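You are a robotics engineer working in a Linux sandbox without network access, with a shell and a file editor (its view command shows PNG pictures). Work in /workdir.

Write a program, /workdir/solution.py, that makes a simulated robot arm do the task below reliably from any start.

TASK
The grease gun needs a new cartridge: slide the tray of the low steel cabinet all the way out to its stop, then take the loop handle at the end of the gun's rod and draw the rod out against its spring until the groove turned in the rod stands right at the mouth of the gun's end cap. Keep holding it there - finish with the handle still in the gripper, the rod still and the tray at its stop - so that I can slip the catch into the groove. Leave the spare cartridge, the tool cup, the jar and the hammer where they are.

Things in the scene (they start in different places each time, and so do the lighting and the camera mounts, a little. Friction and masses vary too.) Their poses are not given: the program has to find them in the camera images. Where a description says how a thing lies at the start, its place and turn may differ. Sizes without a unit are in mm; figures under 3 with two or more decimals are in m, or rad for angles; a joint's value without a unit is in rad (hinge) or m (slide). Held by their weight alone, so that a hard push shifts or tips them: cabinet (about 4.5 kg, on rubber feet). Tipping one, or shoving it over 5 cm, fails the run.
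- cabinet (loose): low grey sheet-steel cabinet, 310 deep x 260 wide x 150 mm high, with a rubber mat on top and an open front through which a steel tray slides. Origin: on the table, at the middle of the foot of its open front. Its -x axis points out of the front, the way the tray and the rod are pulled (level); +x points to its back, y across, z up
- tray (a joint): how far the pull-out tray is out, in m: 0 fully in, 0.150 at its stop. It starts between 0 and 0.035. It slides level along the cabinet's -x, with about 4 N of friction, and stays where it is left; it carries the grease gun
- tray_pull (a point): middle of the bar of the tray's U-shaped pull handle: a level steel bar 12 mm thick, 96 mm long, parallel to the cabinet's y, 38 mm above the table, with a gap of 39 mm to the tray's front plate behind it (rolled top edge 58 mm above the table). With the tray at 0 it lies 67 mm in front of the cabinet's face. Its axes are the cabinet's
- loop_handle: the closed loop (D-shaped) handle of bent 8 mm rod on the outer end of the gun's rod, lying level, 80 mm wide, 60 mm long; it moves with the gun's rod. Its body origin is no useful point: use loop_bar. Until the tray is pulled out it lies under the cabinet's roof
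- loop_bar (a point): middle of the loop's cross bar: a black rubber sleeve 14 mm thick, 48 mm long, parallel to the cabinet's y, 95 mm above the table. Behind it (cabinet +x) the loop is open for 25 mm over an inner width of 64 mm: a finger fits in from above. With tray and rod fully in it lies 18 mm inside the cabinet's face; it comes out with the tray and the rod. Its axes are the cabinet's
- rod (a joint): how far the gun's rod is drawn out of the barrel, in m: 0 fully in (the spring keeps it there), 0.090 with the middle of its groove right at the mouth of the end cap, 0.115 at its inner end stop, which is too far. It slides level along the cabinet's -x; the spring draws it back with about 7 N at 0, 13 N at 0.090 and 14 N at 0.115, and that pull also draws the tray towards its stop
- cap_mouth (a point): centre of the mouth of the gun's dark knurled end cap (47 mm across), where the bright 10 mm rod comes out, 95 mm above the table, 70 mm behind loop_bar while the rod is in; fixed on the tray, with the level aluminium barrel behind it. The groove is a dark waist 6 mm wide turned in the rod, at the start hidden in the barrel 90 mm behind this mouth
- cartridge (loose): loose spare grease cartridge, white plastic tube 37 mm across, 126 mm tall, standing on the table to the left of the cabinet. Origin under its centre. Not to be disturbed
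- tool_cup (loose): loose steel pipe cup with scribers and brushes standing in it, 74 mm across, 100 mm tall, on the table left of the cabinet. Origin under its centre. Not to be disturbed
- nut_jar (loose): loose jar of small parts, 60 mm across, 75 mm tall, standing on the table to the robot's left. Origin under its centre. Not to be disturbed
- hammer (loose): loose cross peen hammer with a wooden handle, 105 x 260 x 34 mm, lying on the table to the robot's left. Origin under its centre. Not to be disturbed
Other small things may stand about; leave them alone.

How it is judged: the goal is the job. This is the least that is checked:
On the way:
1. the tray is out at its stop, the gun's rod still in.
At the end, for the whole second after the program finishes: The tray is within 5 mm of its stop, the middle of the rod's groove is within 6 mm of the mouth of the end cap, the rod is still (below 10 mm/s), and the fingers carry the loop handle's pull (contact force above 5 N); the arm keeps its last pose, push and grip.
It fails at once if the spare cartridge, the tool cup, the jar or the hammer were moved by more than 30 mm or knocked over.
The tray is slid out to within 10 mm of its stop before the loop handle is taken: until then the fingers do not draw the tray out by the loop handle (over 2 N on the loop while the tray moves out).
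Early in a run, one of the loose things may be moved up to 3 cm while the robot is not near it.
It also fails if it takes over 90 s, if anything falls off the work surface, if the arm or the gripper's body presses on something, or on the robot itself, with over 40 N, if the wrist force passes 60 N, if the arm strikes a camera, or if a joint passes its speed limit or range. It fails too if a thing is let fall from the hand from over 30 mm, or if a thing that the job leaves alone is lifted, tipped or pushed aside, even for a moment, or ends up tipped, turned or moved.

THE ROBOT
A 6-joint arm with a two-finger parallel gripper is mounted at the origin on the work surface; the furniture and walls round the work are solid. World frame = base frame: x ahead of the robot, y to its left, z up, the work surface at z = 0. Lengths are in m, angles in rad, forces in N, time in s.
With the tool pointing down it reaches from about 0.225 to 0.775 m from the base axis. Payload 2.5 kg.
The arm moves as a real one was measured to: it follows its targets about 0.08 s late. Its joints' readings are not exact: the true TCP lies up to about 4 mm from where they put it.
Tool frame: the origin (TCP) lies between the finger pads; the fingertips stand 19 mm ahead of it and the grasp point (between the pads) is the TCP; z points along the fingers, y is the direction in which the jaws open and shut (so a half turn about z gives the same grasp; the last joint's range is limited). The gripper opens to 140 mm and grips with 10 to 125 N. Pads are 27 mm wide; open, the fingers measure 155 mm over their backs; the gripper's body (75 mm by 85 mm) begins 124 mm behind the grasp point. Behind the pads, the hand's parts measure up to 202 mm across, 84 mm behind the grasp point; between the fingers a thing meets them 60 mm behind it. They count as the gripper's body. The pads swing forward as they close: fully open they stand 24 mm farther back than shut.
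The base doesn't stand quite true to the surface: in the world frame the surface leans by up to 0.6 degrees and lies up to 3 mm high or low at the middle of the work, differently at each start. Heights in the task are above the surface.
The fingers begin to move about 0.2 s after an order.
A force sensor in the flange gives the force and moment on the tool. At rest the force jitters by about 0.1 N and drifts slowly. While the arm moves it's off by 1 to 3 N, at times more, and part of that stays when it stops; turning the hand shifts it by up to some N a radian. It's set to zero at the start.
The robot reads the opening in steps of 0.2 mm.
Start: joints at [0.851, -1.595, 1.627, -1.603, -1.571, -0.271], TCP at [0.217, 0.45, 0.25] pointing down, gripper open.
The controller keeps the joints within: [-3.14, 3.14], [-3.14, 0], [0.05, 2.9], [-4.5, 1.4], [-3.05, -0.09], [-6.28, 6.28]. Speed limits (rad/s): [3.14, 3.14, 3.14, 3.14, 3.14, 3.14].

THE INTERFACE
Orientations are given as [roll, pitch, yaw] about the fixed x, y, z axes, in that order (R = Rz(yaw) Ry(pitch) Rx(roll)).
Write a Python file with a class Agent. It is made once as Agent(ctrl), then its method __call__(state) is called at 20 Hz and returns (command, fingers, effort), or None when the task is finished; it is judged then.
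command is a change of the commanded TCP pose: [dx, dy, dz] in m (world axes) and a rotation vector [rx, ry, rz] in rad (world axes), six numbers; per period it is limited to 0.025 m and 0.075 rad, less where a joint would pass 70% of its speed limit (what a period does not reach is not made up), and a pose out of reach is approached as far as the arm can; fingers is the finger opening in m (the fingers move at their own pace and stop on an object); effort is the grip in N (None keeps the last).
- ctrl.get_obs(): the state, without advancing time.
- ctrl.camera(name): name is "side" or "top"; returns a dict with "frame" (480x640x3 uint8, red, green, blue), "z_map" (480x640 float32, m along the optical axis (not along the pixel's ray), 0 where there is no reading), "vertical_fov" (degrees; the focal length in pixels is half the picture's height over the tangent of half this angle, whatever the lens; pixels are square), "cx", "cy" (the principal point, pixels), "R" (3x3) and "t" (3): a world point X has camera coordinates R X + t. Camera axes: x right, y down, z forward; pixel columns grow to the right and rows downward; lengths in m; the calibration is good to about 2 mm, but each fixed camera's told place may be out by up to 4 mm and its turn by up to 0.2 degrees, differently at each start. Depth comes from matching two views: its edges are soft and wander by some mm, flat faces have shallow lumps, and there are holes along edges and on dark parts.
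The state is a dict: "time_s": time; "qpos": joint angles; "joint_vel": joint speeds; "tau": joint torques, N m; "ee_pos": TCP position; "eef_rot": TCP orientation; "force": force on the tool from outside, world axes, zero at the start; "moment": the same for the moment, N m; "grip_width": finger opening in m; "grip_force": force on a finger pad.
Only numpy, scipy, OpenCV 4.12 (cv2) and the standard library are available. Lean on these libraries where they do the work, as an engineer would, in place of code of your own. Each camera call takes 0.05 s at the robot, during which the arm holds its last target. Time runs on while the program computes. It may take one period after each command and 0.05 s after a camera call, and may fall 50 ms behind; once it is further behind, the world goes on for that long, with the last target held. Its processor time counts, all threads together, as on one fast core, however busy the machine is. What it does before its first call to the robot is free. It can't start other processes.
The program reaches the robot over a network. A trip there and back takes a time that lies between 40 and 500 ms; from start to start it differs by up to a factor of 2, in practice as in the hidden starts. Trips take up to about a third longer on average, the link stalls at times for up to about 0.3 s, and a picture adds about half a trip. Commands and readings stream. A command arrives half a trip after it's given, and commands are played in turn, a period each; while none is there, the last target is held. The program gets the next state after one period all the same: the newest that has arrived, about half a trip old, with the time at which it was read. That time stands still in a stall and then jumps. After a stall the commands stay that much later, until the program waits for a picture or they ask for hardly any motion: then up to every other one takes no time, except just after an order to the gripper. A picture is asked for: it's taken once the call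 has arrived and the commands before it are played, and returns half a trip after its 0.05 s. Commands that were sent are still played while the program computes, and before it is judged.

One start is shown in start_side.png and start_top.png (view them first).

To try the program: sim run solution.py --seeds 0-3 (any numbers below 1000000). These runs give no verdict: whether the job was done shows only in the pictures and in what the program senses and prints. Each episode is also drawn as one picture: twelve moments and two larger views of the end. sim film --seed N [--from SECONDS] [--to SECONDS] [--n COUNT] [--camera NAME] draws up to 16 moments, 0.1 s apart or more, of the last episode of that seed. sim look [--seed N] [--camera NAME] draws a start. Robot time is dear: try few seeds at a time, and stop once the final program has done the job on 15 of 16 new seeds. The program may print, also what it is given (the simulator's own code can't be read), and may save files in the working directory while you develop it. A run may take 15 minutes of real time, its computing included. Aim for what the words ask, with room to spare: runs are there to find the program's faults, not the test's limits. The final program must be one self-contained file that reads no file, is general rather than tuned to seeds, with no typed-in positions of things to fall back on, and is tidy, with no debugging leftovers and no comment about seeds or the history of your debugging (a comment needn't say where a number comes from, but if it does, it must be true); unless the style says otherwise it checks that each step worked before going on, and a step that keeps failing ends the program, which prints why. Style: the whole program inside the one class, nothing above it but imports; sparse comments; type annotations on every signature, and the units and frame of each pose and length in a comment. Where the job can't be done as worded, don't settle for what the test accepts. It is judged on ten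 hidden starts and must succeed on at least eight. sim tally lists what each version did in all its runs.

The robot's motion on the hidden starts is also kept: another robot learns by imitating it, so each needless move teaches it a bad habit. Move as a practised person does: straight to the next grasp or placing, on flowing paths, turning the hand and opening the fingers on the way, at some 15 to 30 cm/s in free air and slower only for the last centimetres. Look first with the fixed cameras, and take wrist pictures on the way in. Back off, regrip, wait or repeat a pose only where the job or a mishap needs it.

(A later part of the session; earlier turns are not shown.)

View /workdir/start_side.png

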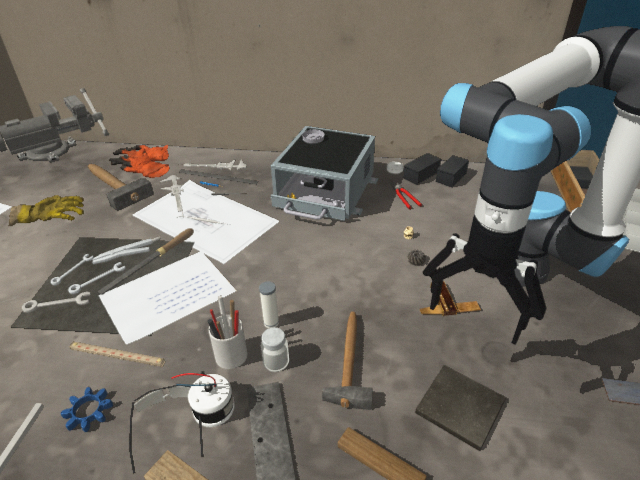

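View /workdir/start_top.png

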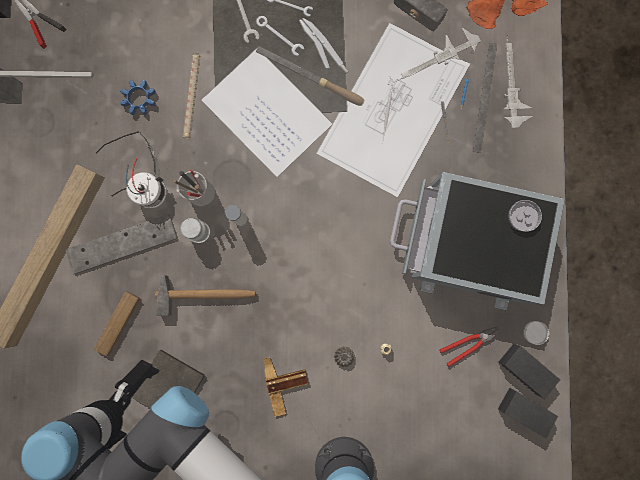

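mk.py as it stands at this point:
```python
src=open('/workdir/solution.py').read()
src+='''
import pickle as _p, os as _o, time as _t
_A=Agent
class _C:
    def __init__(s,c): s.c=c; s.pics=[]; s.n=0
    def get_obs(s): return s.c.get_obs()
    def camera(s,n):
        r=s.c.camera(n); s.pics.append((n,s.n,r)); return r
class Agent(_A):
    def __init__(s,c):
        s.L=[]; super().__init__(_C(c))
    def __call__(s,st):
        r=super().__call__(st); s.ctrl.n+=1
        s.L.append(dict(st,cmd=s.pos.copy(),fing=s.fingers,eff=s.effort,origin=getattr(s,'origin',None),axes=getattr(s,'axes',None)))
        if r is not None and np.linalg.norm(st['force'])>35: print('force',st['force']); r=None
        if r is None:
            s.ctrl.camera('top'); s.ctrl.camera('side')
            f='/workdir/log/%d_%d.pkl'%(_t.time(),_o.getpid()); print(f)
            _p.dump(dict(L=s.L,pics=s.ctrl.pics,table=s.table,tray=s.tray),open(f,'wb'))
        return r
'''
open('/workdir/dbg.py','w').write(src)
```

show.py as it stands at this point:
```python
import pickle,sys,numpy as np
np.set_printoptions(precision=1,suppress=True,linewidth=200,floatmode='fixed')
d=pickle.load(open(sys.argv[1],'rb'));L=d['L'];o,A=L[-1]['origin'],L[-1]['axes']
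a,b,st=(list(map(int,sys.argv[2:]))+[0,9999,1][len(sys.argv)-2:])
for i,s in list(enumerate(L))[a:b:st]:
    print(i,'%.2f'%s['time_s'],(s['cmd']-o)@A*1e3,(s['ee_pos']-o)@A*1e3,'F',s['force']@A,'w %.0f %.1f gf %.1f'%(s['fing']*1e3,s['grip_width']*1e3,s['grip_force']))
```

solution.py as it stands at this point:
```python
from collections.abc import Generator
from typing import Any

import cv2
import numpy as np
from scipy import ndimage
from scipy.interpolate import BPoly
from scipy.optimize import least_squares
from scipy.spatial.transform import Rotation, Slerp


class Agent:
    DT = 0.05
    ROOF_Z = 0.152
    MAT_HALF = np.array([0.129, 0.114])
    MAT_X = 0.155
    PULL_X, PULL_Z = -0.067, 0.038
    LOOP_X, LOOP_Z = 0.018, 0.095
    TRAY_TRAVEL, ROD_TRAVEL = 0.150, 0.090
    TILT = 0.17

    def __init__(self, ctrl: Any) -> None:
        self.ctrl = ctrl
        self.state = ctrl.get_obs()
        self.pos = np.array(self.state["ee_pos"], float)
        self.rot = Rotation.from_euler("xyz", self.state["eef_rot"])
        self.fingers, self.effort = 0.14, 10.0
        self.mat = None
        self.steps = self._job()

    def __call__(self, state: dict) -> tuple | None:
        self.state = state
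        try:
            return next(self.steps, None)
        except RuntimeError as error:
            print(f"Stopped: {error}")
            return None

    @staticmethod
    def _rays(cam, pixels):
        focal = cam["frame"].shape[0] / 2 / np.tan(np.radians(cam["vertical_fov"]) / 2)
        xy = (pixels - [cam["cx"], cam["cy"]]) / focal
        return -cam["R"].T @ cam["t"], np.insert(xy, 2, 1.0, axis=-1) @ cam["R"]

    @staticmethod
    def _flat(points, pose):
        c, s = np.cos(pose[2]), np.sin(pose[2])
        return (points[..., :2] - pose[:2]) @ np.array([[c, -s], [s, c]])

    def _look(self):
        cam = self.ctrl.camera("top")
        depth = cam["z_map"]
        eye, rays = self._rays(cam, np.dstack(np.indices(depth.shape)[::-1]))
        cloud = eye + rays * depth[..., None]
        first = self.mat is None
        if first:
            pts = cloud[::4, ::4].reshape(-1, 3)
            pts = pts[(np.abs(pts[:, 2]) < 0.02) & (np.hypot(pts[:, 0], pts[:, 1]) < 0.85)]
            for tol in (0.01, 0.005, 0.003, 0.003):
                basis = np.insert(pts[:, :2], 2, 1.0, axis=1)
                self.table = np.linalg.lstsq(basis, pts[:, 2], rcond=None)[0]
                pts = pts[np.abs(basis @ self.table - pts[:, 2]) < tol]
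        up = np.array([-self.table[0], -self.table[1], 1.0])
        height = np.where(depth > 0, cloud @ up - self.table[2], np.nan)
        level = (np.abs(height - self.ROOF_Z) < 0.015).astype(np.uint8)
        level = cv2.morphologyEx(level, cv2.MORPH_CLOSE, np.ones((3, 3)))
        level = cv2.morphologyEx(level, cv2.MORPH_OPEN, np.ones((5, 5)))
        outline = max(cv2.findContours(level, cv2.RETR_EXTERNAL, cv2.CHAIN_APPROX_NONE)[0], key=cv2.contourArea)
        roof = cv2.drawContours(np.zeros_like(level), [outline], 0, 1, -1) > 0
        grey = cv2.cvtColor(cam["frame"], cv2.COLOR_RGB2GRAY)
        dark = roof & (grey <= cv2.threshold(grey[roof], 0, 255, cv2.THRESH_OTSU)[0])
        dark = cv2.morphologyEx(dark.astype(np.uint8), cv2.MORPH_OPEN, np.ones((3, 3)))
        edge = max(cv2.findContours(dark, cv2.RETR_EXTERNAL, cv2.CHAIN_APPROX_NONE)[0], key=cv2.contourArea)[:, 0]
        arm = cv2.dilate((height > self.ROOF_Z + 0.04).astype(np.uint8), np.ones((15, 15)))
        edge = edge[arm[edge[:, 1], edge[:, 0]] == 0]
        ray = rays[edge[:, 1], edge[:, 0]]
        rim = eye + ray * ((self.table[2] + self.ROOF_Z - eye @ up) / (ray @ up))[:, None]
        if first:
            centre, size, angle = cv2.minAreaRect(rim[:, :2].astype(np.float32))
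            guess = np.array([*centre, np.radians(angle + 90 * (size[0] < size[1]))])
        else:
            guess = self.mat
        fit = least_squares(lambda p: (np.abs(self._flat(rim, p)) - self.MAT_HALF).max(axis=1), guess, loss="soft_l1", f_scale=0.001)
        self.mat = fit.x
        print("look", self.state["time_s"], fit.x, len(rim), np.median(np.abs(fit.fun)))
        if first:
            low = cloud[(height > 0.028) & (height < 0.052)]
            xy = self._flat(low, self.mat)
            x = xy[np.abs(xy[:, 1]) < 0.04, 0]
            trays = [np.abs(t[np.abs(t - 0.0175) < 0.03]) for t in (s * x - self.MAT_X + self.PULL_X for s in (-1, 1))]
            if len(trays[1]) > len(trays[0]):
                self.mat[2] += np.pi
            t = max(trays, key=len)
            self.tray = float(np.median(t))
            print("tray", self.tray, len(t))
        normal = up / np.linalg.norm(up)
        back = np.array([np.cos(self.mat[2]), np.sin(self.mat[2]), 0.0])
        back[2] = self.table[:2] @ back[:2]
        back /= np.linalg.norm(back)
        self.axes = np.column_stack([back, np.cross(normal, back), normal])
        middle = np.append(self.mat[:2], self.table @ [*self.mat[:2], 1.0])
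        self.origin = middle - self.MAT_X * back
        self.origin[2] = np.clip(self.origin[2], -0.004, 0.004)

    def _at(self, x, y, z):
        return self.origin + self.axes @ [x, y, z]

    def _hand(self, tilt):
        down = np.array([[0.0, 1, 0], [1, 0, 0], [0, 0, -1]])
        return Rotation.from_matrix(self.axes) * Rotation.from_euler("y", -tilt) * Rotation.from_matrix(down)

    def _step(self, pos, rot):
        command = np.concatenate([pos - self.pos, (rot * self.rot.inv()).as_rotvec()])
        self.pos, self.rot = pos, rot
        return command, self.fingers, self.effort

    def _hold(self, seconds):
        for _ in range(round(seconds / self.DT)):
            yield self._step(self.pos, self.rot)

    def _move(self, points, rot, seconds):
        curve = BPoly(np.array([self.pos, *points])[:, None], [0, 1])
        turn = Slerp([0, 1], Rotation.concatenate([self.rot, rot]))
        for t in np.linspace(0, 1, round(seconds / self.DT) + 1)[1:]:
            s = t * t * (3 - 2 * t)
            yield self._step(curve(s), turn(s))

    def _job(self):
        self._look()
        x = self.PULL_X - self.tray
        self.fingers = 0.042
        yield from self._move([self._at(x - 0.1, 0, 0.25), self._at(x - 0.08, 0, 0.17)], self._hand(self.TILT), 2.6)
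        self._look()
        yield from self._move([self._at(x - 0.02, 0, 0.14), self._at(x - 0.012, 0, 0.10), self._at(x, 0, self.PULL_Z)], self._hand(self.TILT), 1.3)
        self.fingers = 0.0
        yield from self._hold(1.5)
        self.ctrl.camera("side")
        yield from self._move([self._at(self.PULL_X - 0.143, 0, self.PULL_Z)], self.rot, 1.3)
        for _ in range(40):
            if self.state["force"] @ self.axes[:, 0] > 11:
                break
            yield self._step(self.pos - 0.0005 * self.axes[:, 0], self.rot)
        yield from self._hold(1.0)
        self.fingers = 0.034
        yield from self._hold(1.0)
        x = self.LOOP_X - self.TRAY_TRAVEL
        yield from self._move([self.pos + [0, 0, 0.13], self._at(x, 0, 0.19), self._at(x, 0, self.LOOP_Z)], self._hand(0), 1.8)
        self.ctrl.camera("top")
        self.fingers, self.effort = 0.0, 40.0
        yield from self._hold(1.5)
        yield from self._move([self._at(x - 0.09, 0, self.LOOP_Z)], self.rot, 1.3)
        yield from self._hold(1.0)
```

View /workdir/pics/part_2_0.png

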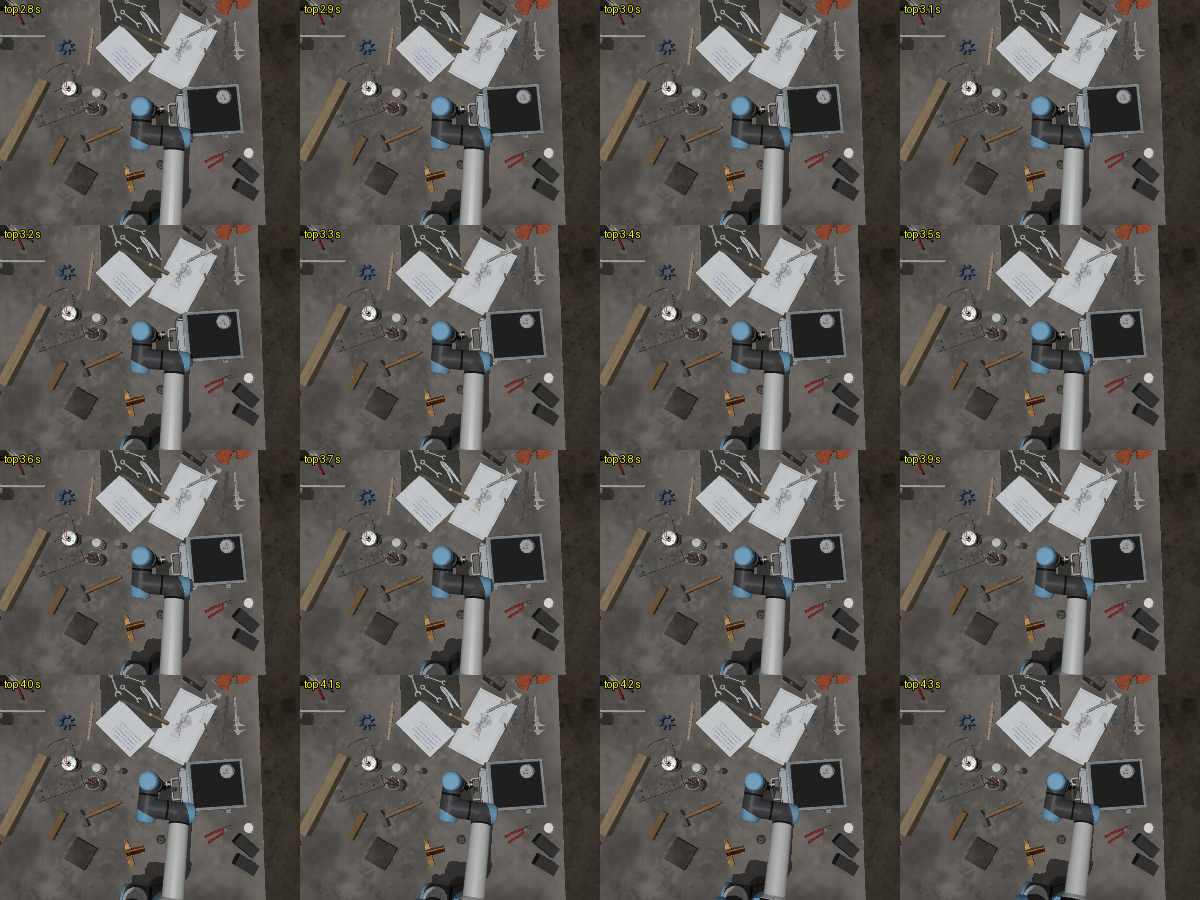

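```bash
cd /workdir; python3 - <<'E'
s=open('solution.py').read()
s=s.replace("""[self._at(x - 0.1, 0, 0.25), self._at(x - 0.08, 0, 0.17)], self._hand(self.TILT), 2.6)""","""[self._at(x - 0.15, 0, 0.27), self._at(x - 0.04, 0, 0.22), self._at(x - 0.025, 0, 0.10)], self._hand(self.TILT), 3.2)""")
s=s.replace("""[self._at(x - 0.02, 0, 0.14), self._at(x - 0.012, 0, 0.10), self._at(x, 0, self.PULL_Z)], self._hand(self.TILT), 1.3)""","""[self._at(x - 0.004, 0, 0.095), self._at(x - 0.004, 0, 0.08), self._at(x, 0, self.PULL_Z)], self._hand(self.TILT), 0.9)
        yield from self._hold(0.5)
        zero = self.state["force"].copy()""")
s=s.replace("""if self.state["force"] @ self.axes[:, 0] > 11""","""if (self.state["force"] - zero) @ self.axes[:, 0] > 11""").replace("-0.004, 0.004","-0.003, 0.003")
open('solution.py','w').write(s)
E
python3 mk.py;sim run dbg.py --seeds 0; python3 show.py $(ls log/*|tail -1) 64 
```

```text
seed 0: ran (19.73 s)
  peaks (forces smoothed over 0.04 s; joint_speed as a share of its limit): {'wrist_N': 18.21, 'joint_speed': 0.25}
  printed:
    look 0.0 [ 0.58431691 -0.26377579  1.64433538] 402 0.000803590983754987
    tray 0.004075480639703727 123
    look 3.475 [ 0.58700011 -0.28061515  4.78694586] 371 0.000841713404215072
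    /workdir/log/1799214471_1261.pkl
seed 0 drawn, picture: /workdir/pics/film_9_0.png
1 run
64 3.48 [-112.1   -1.1   99.8] [-115.0   -1.2  111.9] F [ 5.1  5.4 -0.4] w 42 42.1 gf 0.0
65 3.98 [-109.3   -1.1   99.4] [-113.1   -1.2   99.9] F [ 6.1  5.7 -0.4] w 42 42.1 gf 0.0
66 4.03 [-105.2   -0.9   98.6] [-113.1   -1.2   99.9] F [ 5.9  5.4 -0.4] w 42 42.1 gf 0.0
67 4.06 [-100.4   -0.8   97.5] [-113.1   -1.2   99.9] F [ 5.9  5.7 -0.4] w 42 42.1 gf 0.0
68 4.12 [-95.3  -0.6  95.9] [-113.1   -1.2   99.9] F [ 6.0  5.5 -0.4] w 42 42.1 gf 0.0
69 4.17 [-90.4  -0.5  93.8] [-113.0   -1.2   99.9] F [ 5.8  5.5 -0.4] w 42 42.1 gf 0.0
70 4.22 [-86.0  -0.3  90.9] [-112.8   -1.2   99.9] F [ 5.6  6.1 -0.1] w 42 42.1 gf 0.0
71 4.27 [-82.3  -0.2  87.3] [-111.7   -1.1   99.7] F [ 5.7  6.0 -0.3] w 42 42.1 gf 0.0
72 4.33 [-79.3  -0.1  82.9] [-108.6   -1.0   99.2] F [ 5.0  5.0 -0.8] w 42 42.1 gf 0.0
73 4.34 [-77.0  -0.1  77.7] [-107.3   -0.9   99.0] F [ 5.4  5.0 -1.2] w 42 42.1 gf 0.0
74 4.39 [-75.3  -0.0  71.8] [-103.1   -0.8   98.1] F [ 4.9  5.0 -0.6] w 42 42.1 gf 0.0
75 4.48 [-74.1  -0.0  65.5] [-95.1  -0.6  95.7] F [ 4.8  5.6 -0.1] w 42 42.1 gf 0.0
76 4.53 [-73.2  -0.0  59.0] [-90.8  -0.4  93.7] F [ 5.2  6.0 -0.3] w 42 42.1 gf 0.0
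77 4.58 [-72.5  -0.0  52.6] [-86.5  -0.3  90.9] F [ 6.1  6.0 -0.2] w 42 42.1 gf 0.0
78 4.62 [-71.9  -0.0  46.9] [-83.9  -0.2  88.6] F [ 6.4  5.1 -0.0] w 42 42.1 gf 0.0
79 4.68 [-71.5  -0.0  42.2] [-79.7  -0.0  83.0] F [7.2 5.1 0.6] w 42 42.1 gf 0.0
80 4.73 [-71.2  -0.0  39.1] [-77.3   0.0  77.9] F [6.6 6.1 0.5] w 42 42.1 gf 0.0
81 4.78 [-71.1   0.0  38.0] [-75.5   0.1  72.1] F [ 6.5  5.2 -0.4] w 42 42.1 gf 0.0
82 4.83 [-71.1   0.0  38.0] [-74.4   0.1  67.0] F [ 6.1  5.9 -0.9] w 42 42.1 gf 0.0
83 4.88 [-71.1   0.0  38.0] [-73.5  -0.0  60.9] F [ 6.5  5.5 -0.7] w 42 42.1 gf 0.0
84 4.92 [-71.1   0.0  38.0] [-72.7   0.0  55.1] F [ 5.6  6.1 -0.2] w 42 42.1 gf 0.0
85 4.97 [-71.1   0.0  38.0] [-72.1  -0.0  49.3] F [ 6.5  5.5 -1.3] w 42 42.1 gf 0.0
86 5.03 [-71.1   0.0  38.0] [-71.7  -0.2  44.5] F [ 6.1  5.6 -2.2] w 42 42.1 gf 0.0
87 5.06 [-71.1   0.0  38.0] [-71.6  -0.2  42.4] F [ 6.4  6.0 -0.8] w 42 42.1 gf 0.0
88 5.10 [-71.1   0.0  38.0] [-71.3  -0.1  40.3] F [ 6.0  5.1 -1.3] w 42 42.1 gf 0.0
89 5.17 [-71.1   0.0  38.0] [-71.1  -0.2  38.2] F [ 6.6  5.0 -0.7] w 42 42.1 gf 0.0
90 5.23 [-71.1   0.0  38.0] [-71.1  -0.1  37.9] F [6.4 5.4 0.1] w 42 42.1 gf 0.0
91 5.28 [-71.1   0.0  38.0] [-71.1  -0.1  37.9] F [ 6.3  5.5 -0.1] w 42 42.1 gf 0.0
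92 5.33 [-71.1   0.0  38.0] [-71.1  -0.0  38.0] F [ 6.2  5.5 -0.2] w 0 42.1 gf 0.0
93 5.38 [-71.1   0.0  38.0] [-71.1  -0.0  38.0] F [ 6.0  5.3 -0.1] w 0 42.1 gf 0.0
94 5.42 [-71.1   0.0  38.0] [-71.1  -0.0  38.0] F [ 6.3  5.3 -0.1] w 0 42.1 gf 0.0
95 5.48 [-71.1   0.0  38.0] [-71.1  -0.0  38.0] F [ 6.1  5.4 -0.1] w 0 42.1 gf 0.0
96 5.53 [-71.1   0.0  38.0] [-71.1  -0.0  38.0] F [ 6.3  5.3 -0.4] w 0 42.1 gf 0.0
97 5.58 [-71.1   0.0  38.0] [-71.1  -0.0  38.0] F [ 6.2  5.4 -0.1] w 0 42.1 gf 0.0
98 5.61 [-71.1   0.0  38.0] [-71.1  -0.0  38.0] F [6.1 5.5 0.1] w 0 42.1 gf 0.0
99 5.64 [-71.1   0.0  38.0] [-71.1  -0.0  38.0] F [ 6.2  5.4 -0.1] w 0 42.1 gf 0.0
100 5.69 [-71.1   0.0  38.0] [-71.1   0.0  38.0] F [ 6.2  5.2 -0.1] w 0 42.1 gf 0.0
101 5.77 [-71.1   0.0  38.0] [-71.1  -0.0  38.0] F [ 6.2  5.4 -0.3] w 0 41.2 gf 0.0
102 5.83 [-71.1   0.0  38.0] [-71.1  -0.0  38.0] F [ 6.1  5.3 -0.2] w 0 26.0 gf 0.0
103 5.88 [-71.1   0.0  38.0] [-70.9  -0.0  38.0] F [23.6  4.7  4.3] w 0 13.6 gf 7.8
104 5.92 [-71.1   0.0  38.0] [-70.7   0.0  38.3] F [8.8 3.3 4.9] w 0 11.0 gf 14.6
105 5.97 [-71.1   0.0  38.0] [-70.7   0.0  38.3] F [8.2 3.5 3.8] w 0 11.0 gf 14.5
106 6.01 [-71.1   0.0  38.0] [-70.7   0.0  38.3] F [8.2 3.5 3.7] w 0 11.0 gf 14.5
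107 6.06 [-71.1   0.0  38.0] [-70.7   0.0  38.3] F [8.3 3.7 3.7] w 0 11.0 gf 14.5
108 6.11 [-71.1   0.0  38.0] [-70.7   0.0  38.3] F [8.4 3.6 3.8] w 0 11.0 gf 14.5
109 6.16 [-71.1   0.0  38.0] [-70.7   0.0  38.3] F [8.2 3.7 3.6] w 0 11.0 gf 14.5
110 6.19 [-71.1   0.0  38.0] [-70.7   0.0  38.3] F [8.3 3.6 3.3] w 0 11.0 gf 14.5
111 6.24 [-71.1   0.0  38.0] [-70.7   0.0  38.3] F [7.9 3.5 3.5] w 0 11.0 gf 14.5
112 6.32 [-71.1   0.0  38.0] [-70.7   0.0  38.3] F [8.4 3.7 3.5] w 0 11.0 gf 14.5
113 6.38 [-71.1   0.0  38.0] [-70.7   0.0  38.3] F [8.2 3.6 3.5] w 0 11.0 gf 14.5
114 6.42 [-71.1   0.0  38.0] [-70.7   0.0  38.3] F [8.3 3.5 3.4] w 0 11.0 gf 14.5
115 6.47 [-71.1   0.0  38.0] [-70.7   0.0  38.3] F [7.9 3.6 3.9] w 0 11.0 gf 14.5
116 6.53 [-71.1   0.0  38.0] [-70.7   0.0  38.3] F [8.2 3.5 3.4] w 0 11.0 gf 14.5
117 6.58 [-71.1   0.0  38.0] [-70.7   0.0  38.3] F [8.3 3.6 3.5] w 0 11.0 gf 14.5
118 6.62 [-71.1   0.0  38.0] [-70.7   0.0  38.3] F [8.3 3.4 3.7] w 0 11.0 gf 14.5
119 6.67 [-71.1   0.0  38.0] [-70.7   0.0  38.3] F [8.2 3.6 3.8] w 0 11.0 gf 14.5
120 6.72 [-71.1   0.0  38.0] [-70.7   0.0  38.3] F [8.4 3.8 3.8] w 0 11.0 gf 14.5
121 6.78 [-71.1   0.0  38.0] [-70.7   0.0  38.3] F [8.5 3.7 3.7] w 0 11.0 gf 14.5
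122 6.83 [-71.7   0.0  38.0] [-70.7   0.0  38.3] F [8.1 3.3 3.8] w 0 11.0 gf 14.5
123 7.28 [-73.4  -0.0  38.0] [-70.7   0.0  38.3] F [8.2 3.7 3.5] w 0 11.0 gf 14.5
124 7.33 [-76.2  -0.0  38.0] [-70.7   0.0  38.3] F [8.2 3.8 3.8] w 0 11.0 gf 14.5
125 7.36 [-79.9  -0.0  38.0] [-70.7   0.0  38.3] F [8.3 3.7 3.5] w 0 11.0 gf 14.5
126 7.41 [-84.5   0.0  38.0] [-70.7   0.0  38.3] F [8.4 3.4 3.8] w 0 11.0 gf 14.5
127 7.48 [-89.9  -0.0  38.0] [-70.7   0.0  38.3] F [8.3 3.8 3.6] w 0 11.0 gf 14.5
128 7.53 [-95.9  -0.0  38.0] [-70.9   0.1  38.3] F [10.4  4.3  2.5] w 0 11.0 gf 14.4
129 7.58 [-102.4    0.0   38.0] [-71.4   0.0  38.3] F [11.5  4.9  1.4] w 0 11.0 gf 14.3
130 7.62 [-109.5    0.0   38.0] [-72.9   0.0  38.3] F [11.8  4.7  0.9] w 0 11.0 gf 14.3
131 7.68 [-116.9    0.0   38.0] [-76.0   0.0  38.3] F [12.0  4.0  1.8] w 0 11.0 gf 14.3
132 7.73 [-124.6    0.0   38.0] [-79.7   0.0  38.3] F [11.2  4.5  1.5] w 0 11.0 gf 14.3
133 7.78 [-132.5    0.0   38.0] [-84.3   0.0  38.3] F [11.2  5.0  1.1] w 0 11.0 gf 14.3
134 7.84 [-140.5    0.0   38.0] [-90.7   0.0  38.3] F [12.0  4.9  2.1] w 0 11.0 gf 14.3
135 7.89 [-148.5   -0.0   38.0] [-96.8   0.0  38.3] F [11.6  5.1  2.0] w 0 11.0 gf 14.3
136 7.94 [-156.4   -0.0   38.0] [-103.5    0.0   38.3] F [11.9  3.9  1.9] w 0 11.0 gf 14.3
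137 7.98 [-164.2   -0.0   38.0] [-109.4    0.0   38.3] F [11.3  3.5  1.8] w 0 11.0 gf 14.3
138 8.02 [-171.6   -0.0   38.0] [-113.5    0.0   38.3] F [7.4 3.7 3.1] w 0 11.0 gf 14.5
139 8.08 [-178.6    0.0   38.0] [-121.2    0.0   38.3] F [13.3  5.2  1.0] w 0 11.0 gf 14.3
140 8.13 [-185.2    0.0   38.0] [-128.5    0.0   38.3] F [12.7  4.1  1.2] w 0 11.0 gf 14.3
141 8.18 [-191.2    0.0   38.0] [-136.5    0.1   38.3] F [11.5  4.4  1.6] w 0 11.0 gf 14.3
142 8.24 [-196.6    0.0   38.0] [-145.8    0.1   38.3] F [11.7  4.5  1.8] w 0 11.0 gf 14.3
143 8.29 [-201.1    0.0   38.0] [-153.7    0.1   38.3] F [11.6  5.2  1.2] w 0 11.0 gf 14.3
144 8.33 [-204.9   -0.0   38.0] [-160.2    0.1   38.3] F [13.0  4.9  2.2] w 0 11.0 gf 14.3
145 8.39 [-207.7    0.0   38.0] [-169.0    0.1   38.3] F [11.2  4.5  1.9] w 0 11.0 gf 14.3
146 8.44 [-209.4    0.0   38.0] [-176.2    0.1   38.2] F [11.2  4.3  1.2] w 0 11.0 gf 14.3
147 8.48 [-210.0    0.0   38.0] [-181.8    0.1   38.2] F [11.0  5.1  1.7] w 0 11.0 gf 14.3
148 8.53 [-210.5    0.0   38.0] [-188.0    0.1   38.2] F [9.4 5.5 0.4] w 0 11.0 gf 14.3
149 8.57 [-211.0   -0.0   38.0] [-192.8    0.1   38.2] F [10.5  5.3  0.2] w 0 11.0 gf 14.3
150 8.64 [-211.5   -0.0   38.0] [-199.3    0.1   38.2] F [10.7  5.0  0.9] w 0 11.0 gf 14.3
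151 8.69 [-212.0   -0.0   38.0] [-203.0    0.1   38.2] F [8.7 5.2 1.0] w 0 11.0 gf 14.3
152 8.73 [-212.5   -0.0   38.0] [-205.2    0.1   38.2] F [10.1  6.5  1.1] w 0 11.0 gf 14.3
153 8.78 [-213.0   -0.0   38.0] [-207.4    0.1   38.2] F [9.3 6.6 0.8] w 0 11.0 gf 14.3
154 8.83 [-213.5   -0.0   38.0] [-208.9    0.1   38.2] F [9.0 5.5 0.7] w 0 11.0 gf 14.3
155 8.85 [-214.0   -0.0   38.0] [-209.2    0.1   38.2] F [9.1 5.5 0.6] w 0 11.0 gf 14.3
156 8.88 [-214.5   -0.0   38.0] [-209.5    0.1   38.2] F [9.8 5.6 0.4] w 0 11.0 gf 14.3
157 8.93 [-215.0   -0.0   38.0] [-210.0    0.1   38.2] F [10.1  5.7  1.2] w 0 11.0 gf 14.3
158 8.99 [-215.5   -0.0   38.0] [-210.7    0.2   38.2] F [10.4  5.8  1.2] w 0 11.0 gf 14.3
159 9.09 [-216.0   -0.0   38.0] [-211.6    0.2   38.2] F [10.5  5.2  0.9] w 0 11.0 gf 14.3
160 9.12 [-216.5   -0.0   38.0] [-211.9    0.2   38.2] F [10.8  5.5  0.6] w 0 11.0 gf 14.3
161 9.17 [-217.0   -0.0   38.0] [-212.4    0.2   38.2] F [10.4  5.8  0.7] w 0 11.0 gf 14.3
162 9.22 [-217.5   -0.0   38.0] [-213.0    0.2   38.2] F [10.7  5.5  0.7] w 0 11.0 gf 14.3
163 9.28 [-218.0   -0.0   38.0] [-213.5    0.2   38.2] F [10.1  5.8  1.4] w 0 11.0 gf 14.3
164 9.32 [-218.5   -0.0   38.0] [-214.0    0.2   38.2] F [10.1  6.0  1.0] w 0 11.0 gf 14.3
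165 9.38 [-219.0   -0.0   38.0] [-214.5    0.2   38.2] F [10.0  6.5  0.6] w 0 11.0 gf 14.2
166 9.44 [-219.5   -0.0   38.0] [-214.7    0.2   38.2] F [15.6  6.4 -0.3] w 0 11.0 gf 14.2
167 9.45 [-220.0   -0.0   38.0] [-214.7    0.2   38.2] F [16.2  6.6 -0.9] w 0 11.0 gf 14.1
168 9.54 [-220.0   -0.0   38.0] [-214.9    0.2   38.3] F [21.4  7.1 -2.3] w 0 11.0 gf 14.1
169 9.59 [-220.0   -0.0   38.0] [-215.1    0.2   38.3] F [24.2  7.3 -2.5] w 0 11.0 gf 14.1
170 9.64 [-220.0   -0.0   38.0] [-215.3    0.1   38.3] F [25.2  6.8 -2.1] w 0 11.0 gf 14.1
171 9.67 [-220.0   -0.0   38.0] [-215.5    0.1   38.3] F [24.7  5.7 -1.5] w 0 11.0 gf 14.2
172 9.72 [-220.0   -0.0   38.0] [-216.0    0.1   38.2] F [24.4  5.5 -1.8] w 0 11.0 gf 14.2
173 9.79 [-220.0   -0.0   38.0] [-216.8    0.1   38.2] F [24.3  5.5 -1.6] w 0 11.0 gf 14.2
174 9.84 [-220.0   -0.0   38.0] [-217.2    0.1   38.2] F [24.2  5.9 -1.0] w 0 11.0 gf 14.2
175 9.88 [-220.0   -0.0   38.0] [-217.5    0.0   38.2] F [23.9  5.7 -1.4] w 0 11.0 gf 14.2
176 9.93 [-220.0   -0.0   38.0] [-217.6    0.1   38.2] F [24.1  5.5 -1.2] w 0 11.0 gf 14.2
177 9.96 [-220.0   -0.0   38.0] [-217.6    0.0   38.2] F [24.4  5.9 -1.0] w 0 11.0 gf 14.2
178 10.01 [-220.0   -0.0   38.0] [-217.6    0.0   38.2] F [24.3  5.8 -0.9] w 0 11.0 gf 14.2
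179 10.08 [-220.0   -0.0   38.0] [-217.6    0.1   38.2] F [24.0  5.8 -1.1] w 0 11.0 gf 14.2
180 10.14 [-220.0   -0.0   38.0] [-217.6    0.0   38.2] F [24.1  5.5 -0.9] w 0 11.0 gf 14.2
181 10.19 [-220.0   -0.0   38.0] [-217.6    0.1   38.2] F [24.0  6.0 -0.8] w 0 11.0 gf 14.2
182 10.20 [-220.0   -0.0   38.0] [-217.6    0.1   38.2] F [24.3  5.7 -0.9] w 0 11.0 gf 14.2
183 10.25 [-220.0   -0.0   38.0] [-217.6    0.1   38.2] F [24.2  5.5 -0.7] w 0 11.0 gf 14.2
184 10.33 [-220.0   -0.0   38.0] [-217.6    0.0   38.2] F [24.1  5.8 -1.1] w 0 11.0 gf 14.2
185 10.38 [-220.0   -0.0   38.0] [-217.6    0.0   38.2] F [24.2  5.6 -0.9] w 0 11.0 gf 14.2
186 10.43 [-220.0   -0.0   38.0] [-217.6    0.0   38.2] F [24.4  5.8 -1.1] w 0 11.0 gf 14.2
187 10.45 [-220.0   -0.0   38.0] [-217.6    0.0   38.2] F [24.1  5.8 -1.1] w 0 11.0 gf 14.2
188 10.50 [-220.0   -0.0   38.0] [-217.6    0.0   38.2] F [24.0  5.8 -0.8] w 34 11.0 gf 14.2
189 10.57 [-220.0   -0.0   38.0] [-217.6    0.1   38.2] F [24.2  5.5 -1.0] w 34 11.0 gf 14.2
190 10.62 [-220.0   -0.0   38.0] [-217.6    0.0   38.2] F [24.1  5.6 -0.8] w 34 11.0 gf 14.2
191 10.68 [-220.0   -0.0   38.0] [-217.6    0.1   38.2] F [24.0  5.9 -1.0] w 34 11.0 gf 14.2
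192 10.73 [-220.0   -0.0   38.0] [-217.6    0.0   38.2] F [24.2  5.7 -1.3] w 34 11.0 gf 14.2
193 10.78 [-220.0   -0.0   38.0] [-217.6    0.0   38.2] F [24.4  5.7 -0.9] w 34 11.0 gf 14.2
194 10.83 [-220.0   -0.0   38.0] [-217.6    0.1   38.2] F [24.2  5.7 -0.9] w 34 11.0 gf 14.2
195 10.86 [-220.0   -0.0   38.0] [-217.6    0.0   38.2] F [24.2  5.9 -0.9] w 34 11.0 gf 14.2
196 10.91 [-220.0   -0.0   38.0] [-217.6    0.0   38.2] F [24.2  6.0 -0.9] w 34 11.0 gf 14.2
197 10.99 [-220.0   -0.0   38.0] [-217.6    0.0   38.2] F [23.9  5.6 -1.1] w 34 11.0 gf 14.2
198 11.04 [-220.0   -0.0   38.0] [-219.1    0.0   38.0] F [ 6.1  5.8 -0.1] w 34 20.9 gf 0.0
199 11.09 [-220.0   -0.0   38.0] [-219.8    0.0   38.0] F [ 6.3  5.5 -0.4] w 34 32.4 gf 0.0
200 11.14 [-220.0   -0.0   38.0] [-219.9    0.0   38.0] F [ 6.6  5.0 -0.3] w 34 34.0 gf 0.0
201 11.16 [-220.0   -0.0   38.0] [-219.9   -0.0   38.0] F [ 6.4  5.1 -0.5] w 34 34.0 gf 0.0
202 11.21 [-220.0   -0.0   38.0] [-220.0   -0.0   38.0] F [ 6.4  5.4 -0.7] w 34 34.0 gf 0.0
203 11.28 [-220.0   -0.0   38.0] [-220.0   -0.0   38.0] F [ 6.6  5.4 -0.8] w 34 34.0 gf 0.0
204 11.32 [-220.0   -0.0   38.0] [-220.0   -0.0   38.0] F [ 6.4  5.2 -0.6] w 34 34.0 gf 0.0
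205 11.38 [-220.0   -0.0   38.0] [-220.0   -0.0   38.0] F [ 6.8  5.2 -0.9] w 34 34.0 gf 0.0
206 11.43 [-220.0   -0.0   38.0] [-220.0   -0.0   38.0] F [ 6.1  5.3 -0.5] w 34 34.0 gf 0.0
207 11.47 [-220.0   -0.0   38.0] [-220.0    0.0   38.0] F [ 6.4  5.1 -0.7] w 34 34.0 gf 0.0
208 11.52 [-220.0    0.0   38.9] [-220.0    0.0   38.0] F [ 6.4  5.3 -0.5] w 34 34.0 gf 0.0
209 11.59 [-220.0    0.0   41.5] [-220.0   -0.0   38.0] F [ 6.4  5.3 -0.3] w 34 34.0 gf 0.0
210 11.62 [-219.9    0.0   45.5] [-220.0   -0.0   38.0] F [ 6.4  5.2 -0.4] w 34 34.0 gf 0.0
211 11.68 [-219.8    0.0   51.0] [-220.0   -0.0   38.0] F [ 6.8  5.1 -0.7] w 34 34.0 gf 0.0
212 11.74 [-219.4    0.0   57.6] [-220.0   -0.0   38.0] F [ 6.4  5.2 -0.7] w 34 34.0 gf 0.0
213 11.78 [-218.8    0.0   65.1] [-220.0   -0.0   38.0] F [ 6.5  5.6 -0.6] w 34 34.0 gf 0.0
214 11.83 [-217.8    0.0   73.3] [-220.0   -0.0   38.0] F [ 6.5  5.2 -1.1] w 34 34.0 gf 0.0
215 11.88 [-216.4    0.0   82.0] [-220.0   -0.1   38.4] F [ 6.7  5.3 -1.5] w 34 34.0 gf 0.0
216 11.93 [-214.5    0.0   91.0] [-220.0   -0.2   39.8] F [ 6.4  6.0 -1.3] w 34 34.0 gf 0.0
217 11.96 [-212.1    0.0  100.0] [-220.0   -0.2   41.6] F [ 6.2  6.6 -1.9] w 34 34.0 gf 0.0
218 12.01 [-209.1    0.0  108.8] [-219.9   -0.2   45.5] F [ 6.7  5.5 -2.3] w 34 34.0 gf 0.0
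219 12.08 [-205.6    0.0  117.2] [-219.6   -0.2   53.9] F [ 5.5  6.1 -1.3] w 34 34.0 gf 0.0
220 12.14 [-201.6    0.0  125.0] [-219.0   -0.1   62.1] F [ 6.0  6.3 -1.8] w 34 34.0 gf 0.0
221 12.18 [-197.2    0.0  132.1] [-218.5   -0.1   67.3] F [ 5.7  5.8 -2.1] w 34 34.0 gf 0.0
222 12.22 [-192.3    0.0  138.4] [-217.6   -0.0   74.2] F [ 6.0  5.5 -0.4] w 34 34.0 gf 0.0
223 12.29 [-187.2    0.0  143.6] [-215.2    0.0   87.4] F [ 5.0  5.8 -1.2] w 34 34.0 gf 0.0
224 12.34 [-181.8    0.0  147.8] [-213.0    0.1   96.3] F [ 4.8  5.8 -0.1] w 34 34.0 gf 0.0
225 12.39 [-176.3    0.0  150.9] [-210.2    0.1  105.2] F [ 4.9  4.9 -1.5] w 34 34.0 gf 0.0
226 12.42 [-170.8    0.0  152.8] [-208.7    0.1  109.5] F [ 4.2  4.5 -0.8] w 34 34.0 gf 0.0
227 12.43 [-165.4    0.0  153.5] [-207.5    0.1  112.4] F [ 4.7  5.6 -0.1] w 34 34.0 gf 0.0
228 12.48 [-160.2    0.0  153.0] [-203.8    0.2  120.5] F [4.5 6.0 0.5] w 34 34.0 gf 0.0
229 12.57 [-155.3    0.0  151.5] [-195.8    0.2  133.7] F [4.3 6.0 0.1] w 34 34.0 gf 0.0
230 12.62 [-150.8    0.0  148.9] [-190.9    0.2  139.7] F [ 5.3  5.3 -0.2] w 34 34.0 gf 0.0
231 12.68 [-146.8    0.0  145.5] [-184.8    0.2  145.4] F [ 6.2  5.2 -0.0] w 34 34.0 gf 0.0
232 12.74 [-143.3    0.0  141.2] [-178.4    0.2  149.6] F [5.7 5.6 0.9] w 34 34.0 gf 0.0
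233 12.79 [-140.3    0.0  136.3] [-173.0    0.2  151.9] F [ 5.0  5.6 -0.1] w 34 34.0 gf 0.0
234 12.84 [-137.8    0.0  131.0] [-167.5    0.2  153.1] F [5.7 5.1 0.7] w 34 34.0 gf 0.0
235 12.88 [-135.9    0.0  125.4] [-163.1    0.2  153.2] F [5.4 5.1 0.7] w 34 34.0 gf 0.0
236 12.93 [-134.4    0.0  119.7] [-158.9    0.2  152.5] F [6.6 5.9 0.0] w 34 34.0 gf 0.0
237 12.97 [-133.4    0.0  114.2] [-154.9    0.2  151.1] F [6.3 6.2 1.3] w 34 34.0 gf 0.0
238 13.01 [-132.7    0.0  109.0] [-151.2    0.1  148.9] F [6.6 6.3 0.6] w 34 34.0 gf 0.0
239 13.04 [-132.3    0.0  104.4] [-148.4    0.2  146.8] F [6.3 6.3 0.9] w 34 34.0 gf 0.0
240 13.09 [-132.1    0.0  100.5] [-144.7    0.1  142.9] F [5.5 6.1 0.2] w 34 34.0 gf 0.0
241 13.19 [-132.0    0.0   97.5] [-139.0   -0.0  133.5] F [ 6.0  5.8 -0.3] w 34 34.0 gf 0.0
242 13.22 [-132.0    0.0   95.6] [-137.7    0.0  130.6] F [6.2 5.5 0.5] w 34 34.0 gf 0.0
243 13.28 [-132.0    0.0   95.0] [-136.0    0.1  125.6] F [ 5.9  5.3 -0.7] w 34 34.0 gf 0.0
244 13.31 [-132.0    0.0   95.0] [-135.0    0.1  122.0] F [ 6.2  5.6 -0.2] w 0 34.0 gf 0.0
245 13.81 [-132.0    0.0   95.0] [-132.0   -0.0   95.0] F [ 6.1  5.6 -0.1] w 0 34.0 gf 0.0
246 13.87 [-132.0    0.0   95.0] [-132.0   -0.0   95.0] F [6.1 5.8 0.0] w 0 34.0 gf 0.0
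247 13.92 [-132.0    0.0   95.0] [-132.0   -0.0   95.0] F [ 6.0  5.7 -0.2] w 0 34.0 gf 0.0
248 13.93 [-132.0    0.0   95.0] [-132.0   -0.0   95.0] F [5.8 6.0 0.1] w 0 34.0 gf 0.0
249 13.98 [-132.0    0.0   95.0] [-132.0   -0.0   95.0] F [6.1 5.9 0.0] w 0 34.0 gf 0.0
250 14.06 [-132.0    0.0   95.0] [-132.0   -0.0   95.0] F [ 6.0  5.8 -0.1] w 0 34.0 gf 0.0
251 14.11 [-132.0    0.0   95.0] [-132.0   -0.0   95.0] F [ 6.0  5.8 -0.0] w 0 34.0 gf 0.0
252 14.17 [-132.0    0.0   95.0] [-132.0   -0.0   95.0] F [ 5.9  5.8 -0.0] w 0 34.0 gf 0.0
253 14.22 [-132.0    0.0   95.0] [-132.0   -0.0   95.0] F [ 6.2  5.8 -0.0] w 0 26.0 gf 0.0
254 14.24 [-132.0    0.0   95.0] [-132.0   -0.0   95.0] F [6.0 6.0 0.0] w 0 20.0 gf 0.0
255 14.29 [-132.0    0.0   95.0] [-132.0    0.0   95.1] F [5.7 4.0 3.0] w 0 11.5 gf 41.8
256 14.37 [-132.0    0.0   95.0] [-132.0    0.0   95.1] F [5.9 4.6 2.3] w 0 11.5 gf 41.8
257 14.40 [-132.0    0.0   95.0] [-132.0    0.0   95.1] F [6.0 5.0 2.0] w 0 11.5 gf 41.8
258 14.45 [-132.0    0.0   95.0] [-132.0    0.0   95.1] F [6.1 4.6 2.2] w 0 11.5 gf 41.8
259 14.52 [-132.0    0.0   95.0] [-132.0    0.0   95.1] F [5.9 4.6 2.1] w 0 11.5 gf 41.8
260 14.57 [-132.0    0.0   95.0] [-132.0    0.0   95.1] F [6.1 4.9 2.4] w 0 11.5 gf 41.8
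261 14.62 [-132.0    0.0   95.0] [-132.0    0.0   95.1] F [6.0 4.9 2.3] w 0 11.5 gf 41.8
262 14.66 [-132.0    0.0   95.0] [-132.0    0.0   95.1] F [6.0 4.6 2.1] w 0 11.5 gf 41.8
263 14.71 [-132.0    0.0   95.0] [-132.0    0.0   95.1] F [6.0 4.9 2.2] w 0 11.5 gf 41.8
264 14.73 [-132.0    0.0   95.0] [-132.0    0.0   95.1] F [6.0 5.0 2.2] w 0 11.5 gf 41.8
265 14.78 [-132.0    0.0   95.0] [-132.0    0.0   95.1] F [5.9 4.7 2.2] w 0 11.5 gf 41.8
266 14.84 [-132.0    0.0   95.0] [-132.0    0.0   95.1] F [6.2 4.7 2.1] w 0 11.5 gf 41.8
267 14.91 [-132.0    0.0   95.0] [-132.0    0.0   95.1] F [5.8 4.7 2.1] w 0 11.5 gf 41.8
268 14.97 [-132.0    0.0   95.0] [-132.0    0.0   95.1] F [6.1 4.7 2.3] w 0 11.5 gf 41.8
269 15.02 [-132.0    0.0   95.0] [-132.0    0.0   95.1] F [6.0 4.5 2.2] w 0 11.5 gf 41.8
270 15.07 [-132.0    0.0   95.0] [-132.0    0.0   95.1] F [5.9 4.7 2.0] w 0 11.5 gf 41.8
271 15.11 [-132.0    0.0   95.0] [-132.0    0.0   95.1] F [5.9 5.0 1.9] w 0 11.5 gf 41.8
272 15.16 [-132.0    0.0   95.0] [-132.0    0.0   95.1] F [5.9 4.8 2.1] w 0 11.5 gf 41.8
273 15.18 [-132.0    0.0   95.0] [-132.0    0.0   95.1] F [5.8 4.7 2.2] w 0 11.5 gf 41.8
274 15.22 [-132.4   -0.0   95.0] [-132.0    0.0   95.1] F [5.9 4.7 2.5] w 0 11.5 gf 41.8
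275 15.31 [-133.5   -0.0   95.0] [-132.0    0.0   95.1] F [5.9 4.8 2.2] w 0 11.5 gf 41.8
276 15.36 [-135.3   -0.0   95.0] [-132.0    0.0   95.1] F [6.1 4.8 2.1] w 0 11.5 gf 41.8
277 15.41 [-137.7    0.0   95.0] [-132.0    0.0   95.1] F [6.1 4.9 2.4] w 0 11.5 gf 41.8
278 15.46 [-140.7   -0.0   95.0] [-132.0    0.0   95.1] F [5.9 5.0 2.4] w 0 11.5 gf 41.8
279 15.51 [-144.2    0.0   95.0] [-132.0    0.0   95.1] F [6.1 4.7 2.0] w 0 11.5 gf 41.8
280 15.56 [-148.1   -0.0   95.0] [-132.1    0.0   95.1] F [7.2 4.7 2.1] w 0 11.5 gf 41.8
281 15.61 [-152.3   -0.0   95.0] [-132.3    0.0   95.2] F [10.8  5.1  1.0] w 0 11.5 gf 41.7
282 15.66 [-156.9    0.0   95.0] [-132.8    0.0   95.2] F [14.8  6.3 -0.6] w 0 11.5 gf 41.7
283 15.71 [-161.7    0.0   95.0] [-133.8    0.0   95.2] F [13.9  6.3  0.6] w 0 11.5 gf 41.7
284 15.77 [-166.7    0.0   95.0] [-135.5    0.0   95.2] F [14.9  5.7  0.1] w 0 11.5 gf 41.7
285 15.82 [-171.8    0.0   95.0] [-137.9    0.0   95.2] F [15.0  5.1  0.1] w 0 11.5 gf 41.7
286 15.87 [-177.0   -0.0   95.0] [-141.0    0.0   95.2] F [14.5  5.3 -0.1] w 0 11.5 gf 41.7
287 15.92 [-182.2   -0.0   95.0] [-144.6    0.0   95.1] F [15.0  5.7 -0.7] w 0 11.5 gf 41.7
288 15.97 [-187.3   -0.0   95.0] [-148.6    0.0   95.2] F [15.3  5.5 -0.5] w 0 11.5 gf 41.7
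289 16.00 [-192.3    0.0   95.0] [-151.5    0.0   95.1] F [15.9  5.1  0.5] w 0 11.5 gf 41.7
290 16.05 [-197.1   -0.0   95.0] [-156.0    0.0   95.1] F [16.9  5.0 -0.2] w 0 11.5 gf 41.7
291 16.12 [-201.7   -0.0   95.0] [-162.4    0.0   95.1] F [16.7  5.4  0.0] w 0 11.5 gf 41.7
292 16.13 [-205.9   -0.0   95.0] [-164.1    0.0   95.1] F [16.8  5.1 -0.7] w 0 11.5 gf 41.7
293 16.18 [-209.8    0.0   95.0] [-168.2    0.0   95.1] F [17.2  5.2 -0.3] w 0 11.5 gf 41.7
294 16.23 [-213.3    0.0   95.0] [-173.4    0.0   95.1] F [17.5  5.5 -0.3] w 0 11.5 gf 41.7
295 16.27 [-216.3   -0.0   95.0] [-178.5    0.0   95.1] F [18.0  5.5 -0.5] w 0 11.5 gf 41.7
296 16.37 [-218.7    0.0   95.0] [-187.7    0.0   95.1] F [19.0  4.7 -0.4] w 0 11.5 gf 41.7
297 16.40 [-220.5    0.0   95.0] [-191.0    0.1   95.1] F [18.8  4.2 -0.4] w 0 11.5 gf 41.7
298 16.40 [-221.6   -0.0   95.0] [-191.0    0.1   95.1] F [18.8  4.2 -0.4] w 0 11.5 gf 41.7
299 16.51 [-222.0    0.0   95.0] [-201.0    0.1   95.1] F [17.9  5.8 -0.4] w 0 11.5 gf 41.7
300 16.53 [-222.0    0.0   95.0] [-203.1    0.1   95.1] F [18.3  5.0 -0.1] w 0 11.5 gf 41.7
301 16.58 [-222.0    0.0   95.0] [-207.0    0.1   95.1] F [18.7  5.0 -0.6] w 0 11.5 gf 41.7
302 16.67 [-222.0    0.0   95.0] [-212.0    0.1   95.1] F [18.6  5.0 -0.2] w 0 11.5 gf 41.7
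303 16.72 [-222.0    0.0   95.0] [-214.6    0.1   95.1] F [18.0  4.9 -0.7] w 0 11.5 gf 41.7
304 16.77 [-222.0    0.0   95.0] [-216.9    0.1   95.1] F [18.9  4.9 -0.7] w 0 11.5 gf 41.7
305 16.80 [-222.0    0.0   95.0] [-218.1    0.1   95.1] F [18.7  5.6 -0.7] w 0 11.5 gf 41.7
306 16.86 [-222.0    0.0   95.0] [-219.5    0.1   95.1] F [18.8  5.6 -0.3] w 0 11.5 gf 41.7
307 16.91 [-222.0    0.0   95.0] [-220.0    0.1   95.1] F [19.1  5.9 -0.3] w 0 11.5 gf 41.7
308 16.97 [-222.0    0.0   95.0] [-220.2    0.1   95.1] F [19.4  5.4 -0.4] w 0 11.5 gf 41.7
309 17.01 [-222.0    0.0   95.0] [-220.2    0.1   95.1] F [19.4  5.7 -0.3] w 0 11.5 gf 41.7
310 17.06 [-222.0    0.0   95.0] [-220.2    0.1   95.1] F [19.1  5.6 -0.1] w 0 11.5 gf 41.7
311 17.08 [-222.0    0.0   95.0] [-220.2    0.1   95.1] F [19.2  5.7 -0.1] w 0 11.5 gf 41.7
312 17.13 [-222.0    0.0   95.0] [-220.2    0.1   95.1] F [19.2  5.6 -0.2] w 0 11.5 gf 41.7
313 17.19 [-222.0    0.0   95.0] [-220.2    0.1   95.1] F [19.2  5.6 -0.1] w 0 11.5 gf 41.7
314 17.25 [-222.0    0.0   95.0] [-220.2    0.1   95.1] F [18.9  5.1 -0.3] w 0 11.5 gf 41.7
315 17.30 [-222.0    0.0   95.0] [-220.2    0.1   95.1] F [19.4  5.4 -0.3] w 0 11.5 gf 41.7
316 17.36 [-222.0    0.0   95.0] [-220.2    0.1   95.1] F [19.3  5.4 -0.3] w 0 11.5 gf 41.7
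317 17.40 [-222.0    0.0   95.0] [-220.2    0.1   95.1] F [19.2  5.3 -0.1] w 0 11.5 gf 41.7
318 17.45 [-222.0    0.0   95.0] [-220.2    0.1   95.1] F [19.1  5.5 -0.0] w 0 11.5 gf 41.7
319 17.52 [-222.0    0.0   95.0] [-220.2    0.1   95.1] F [19.1  5.4 -0.1] w 0 11.5 gf 41.7
320 17.56 [-222.0    0.0   95.0] [-220.2    0.1   95.1] F [19.4  5.4 -0.3] w 0 11.5 gf 41.7
```

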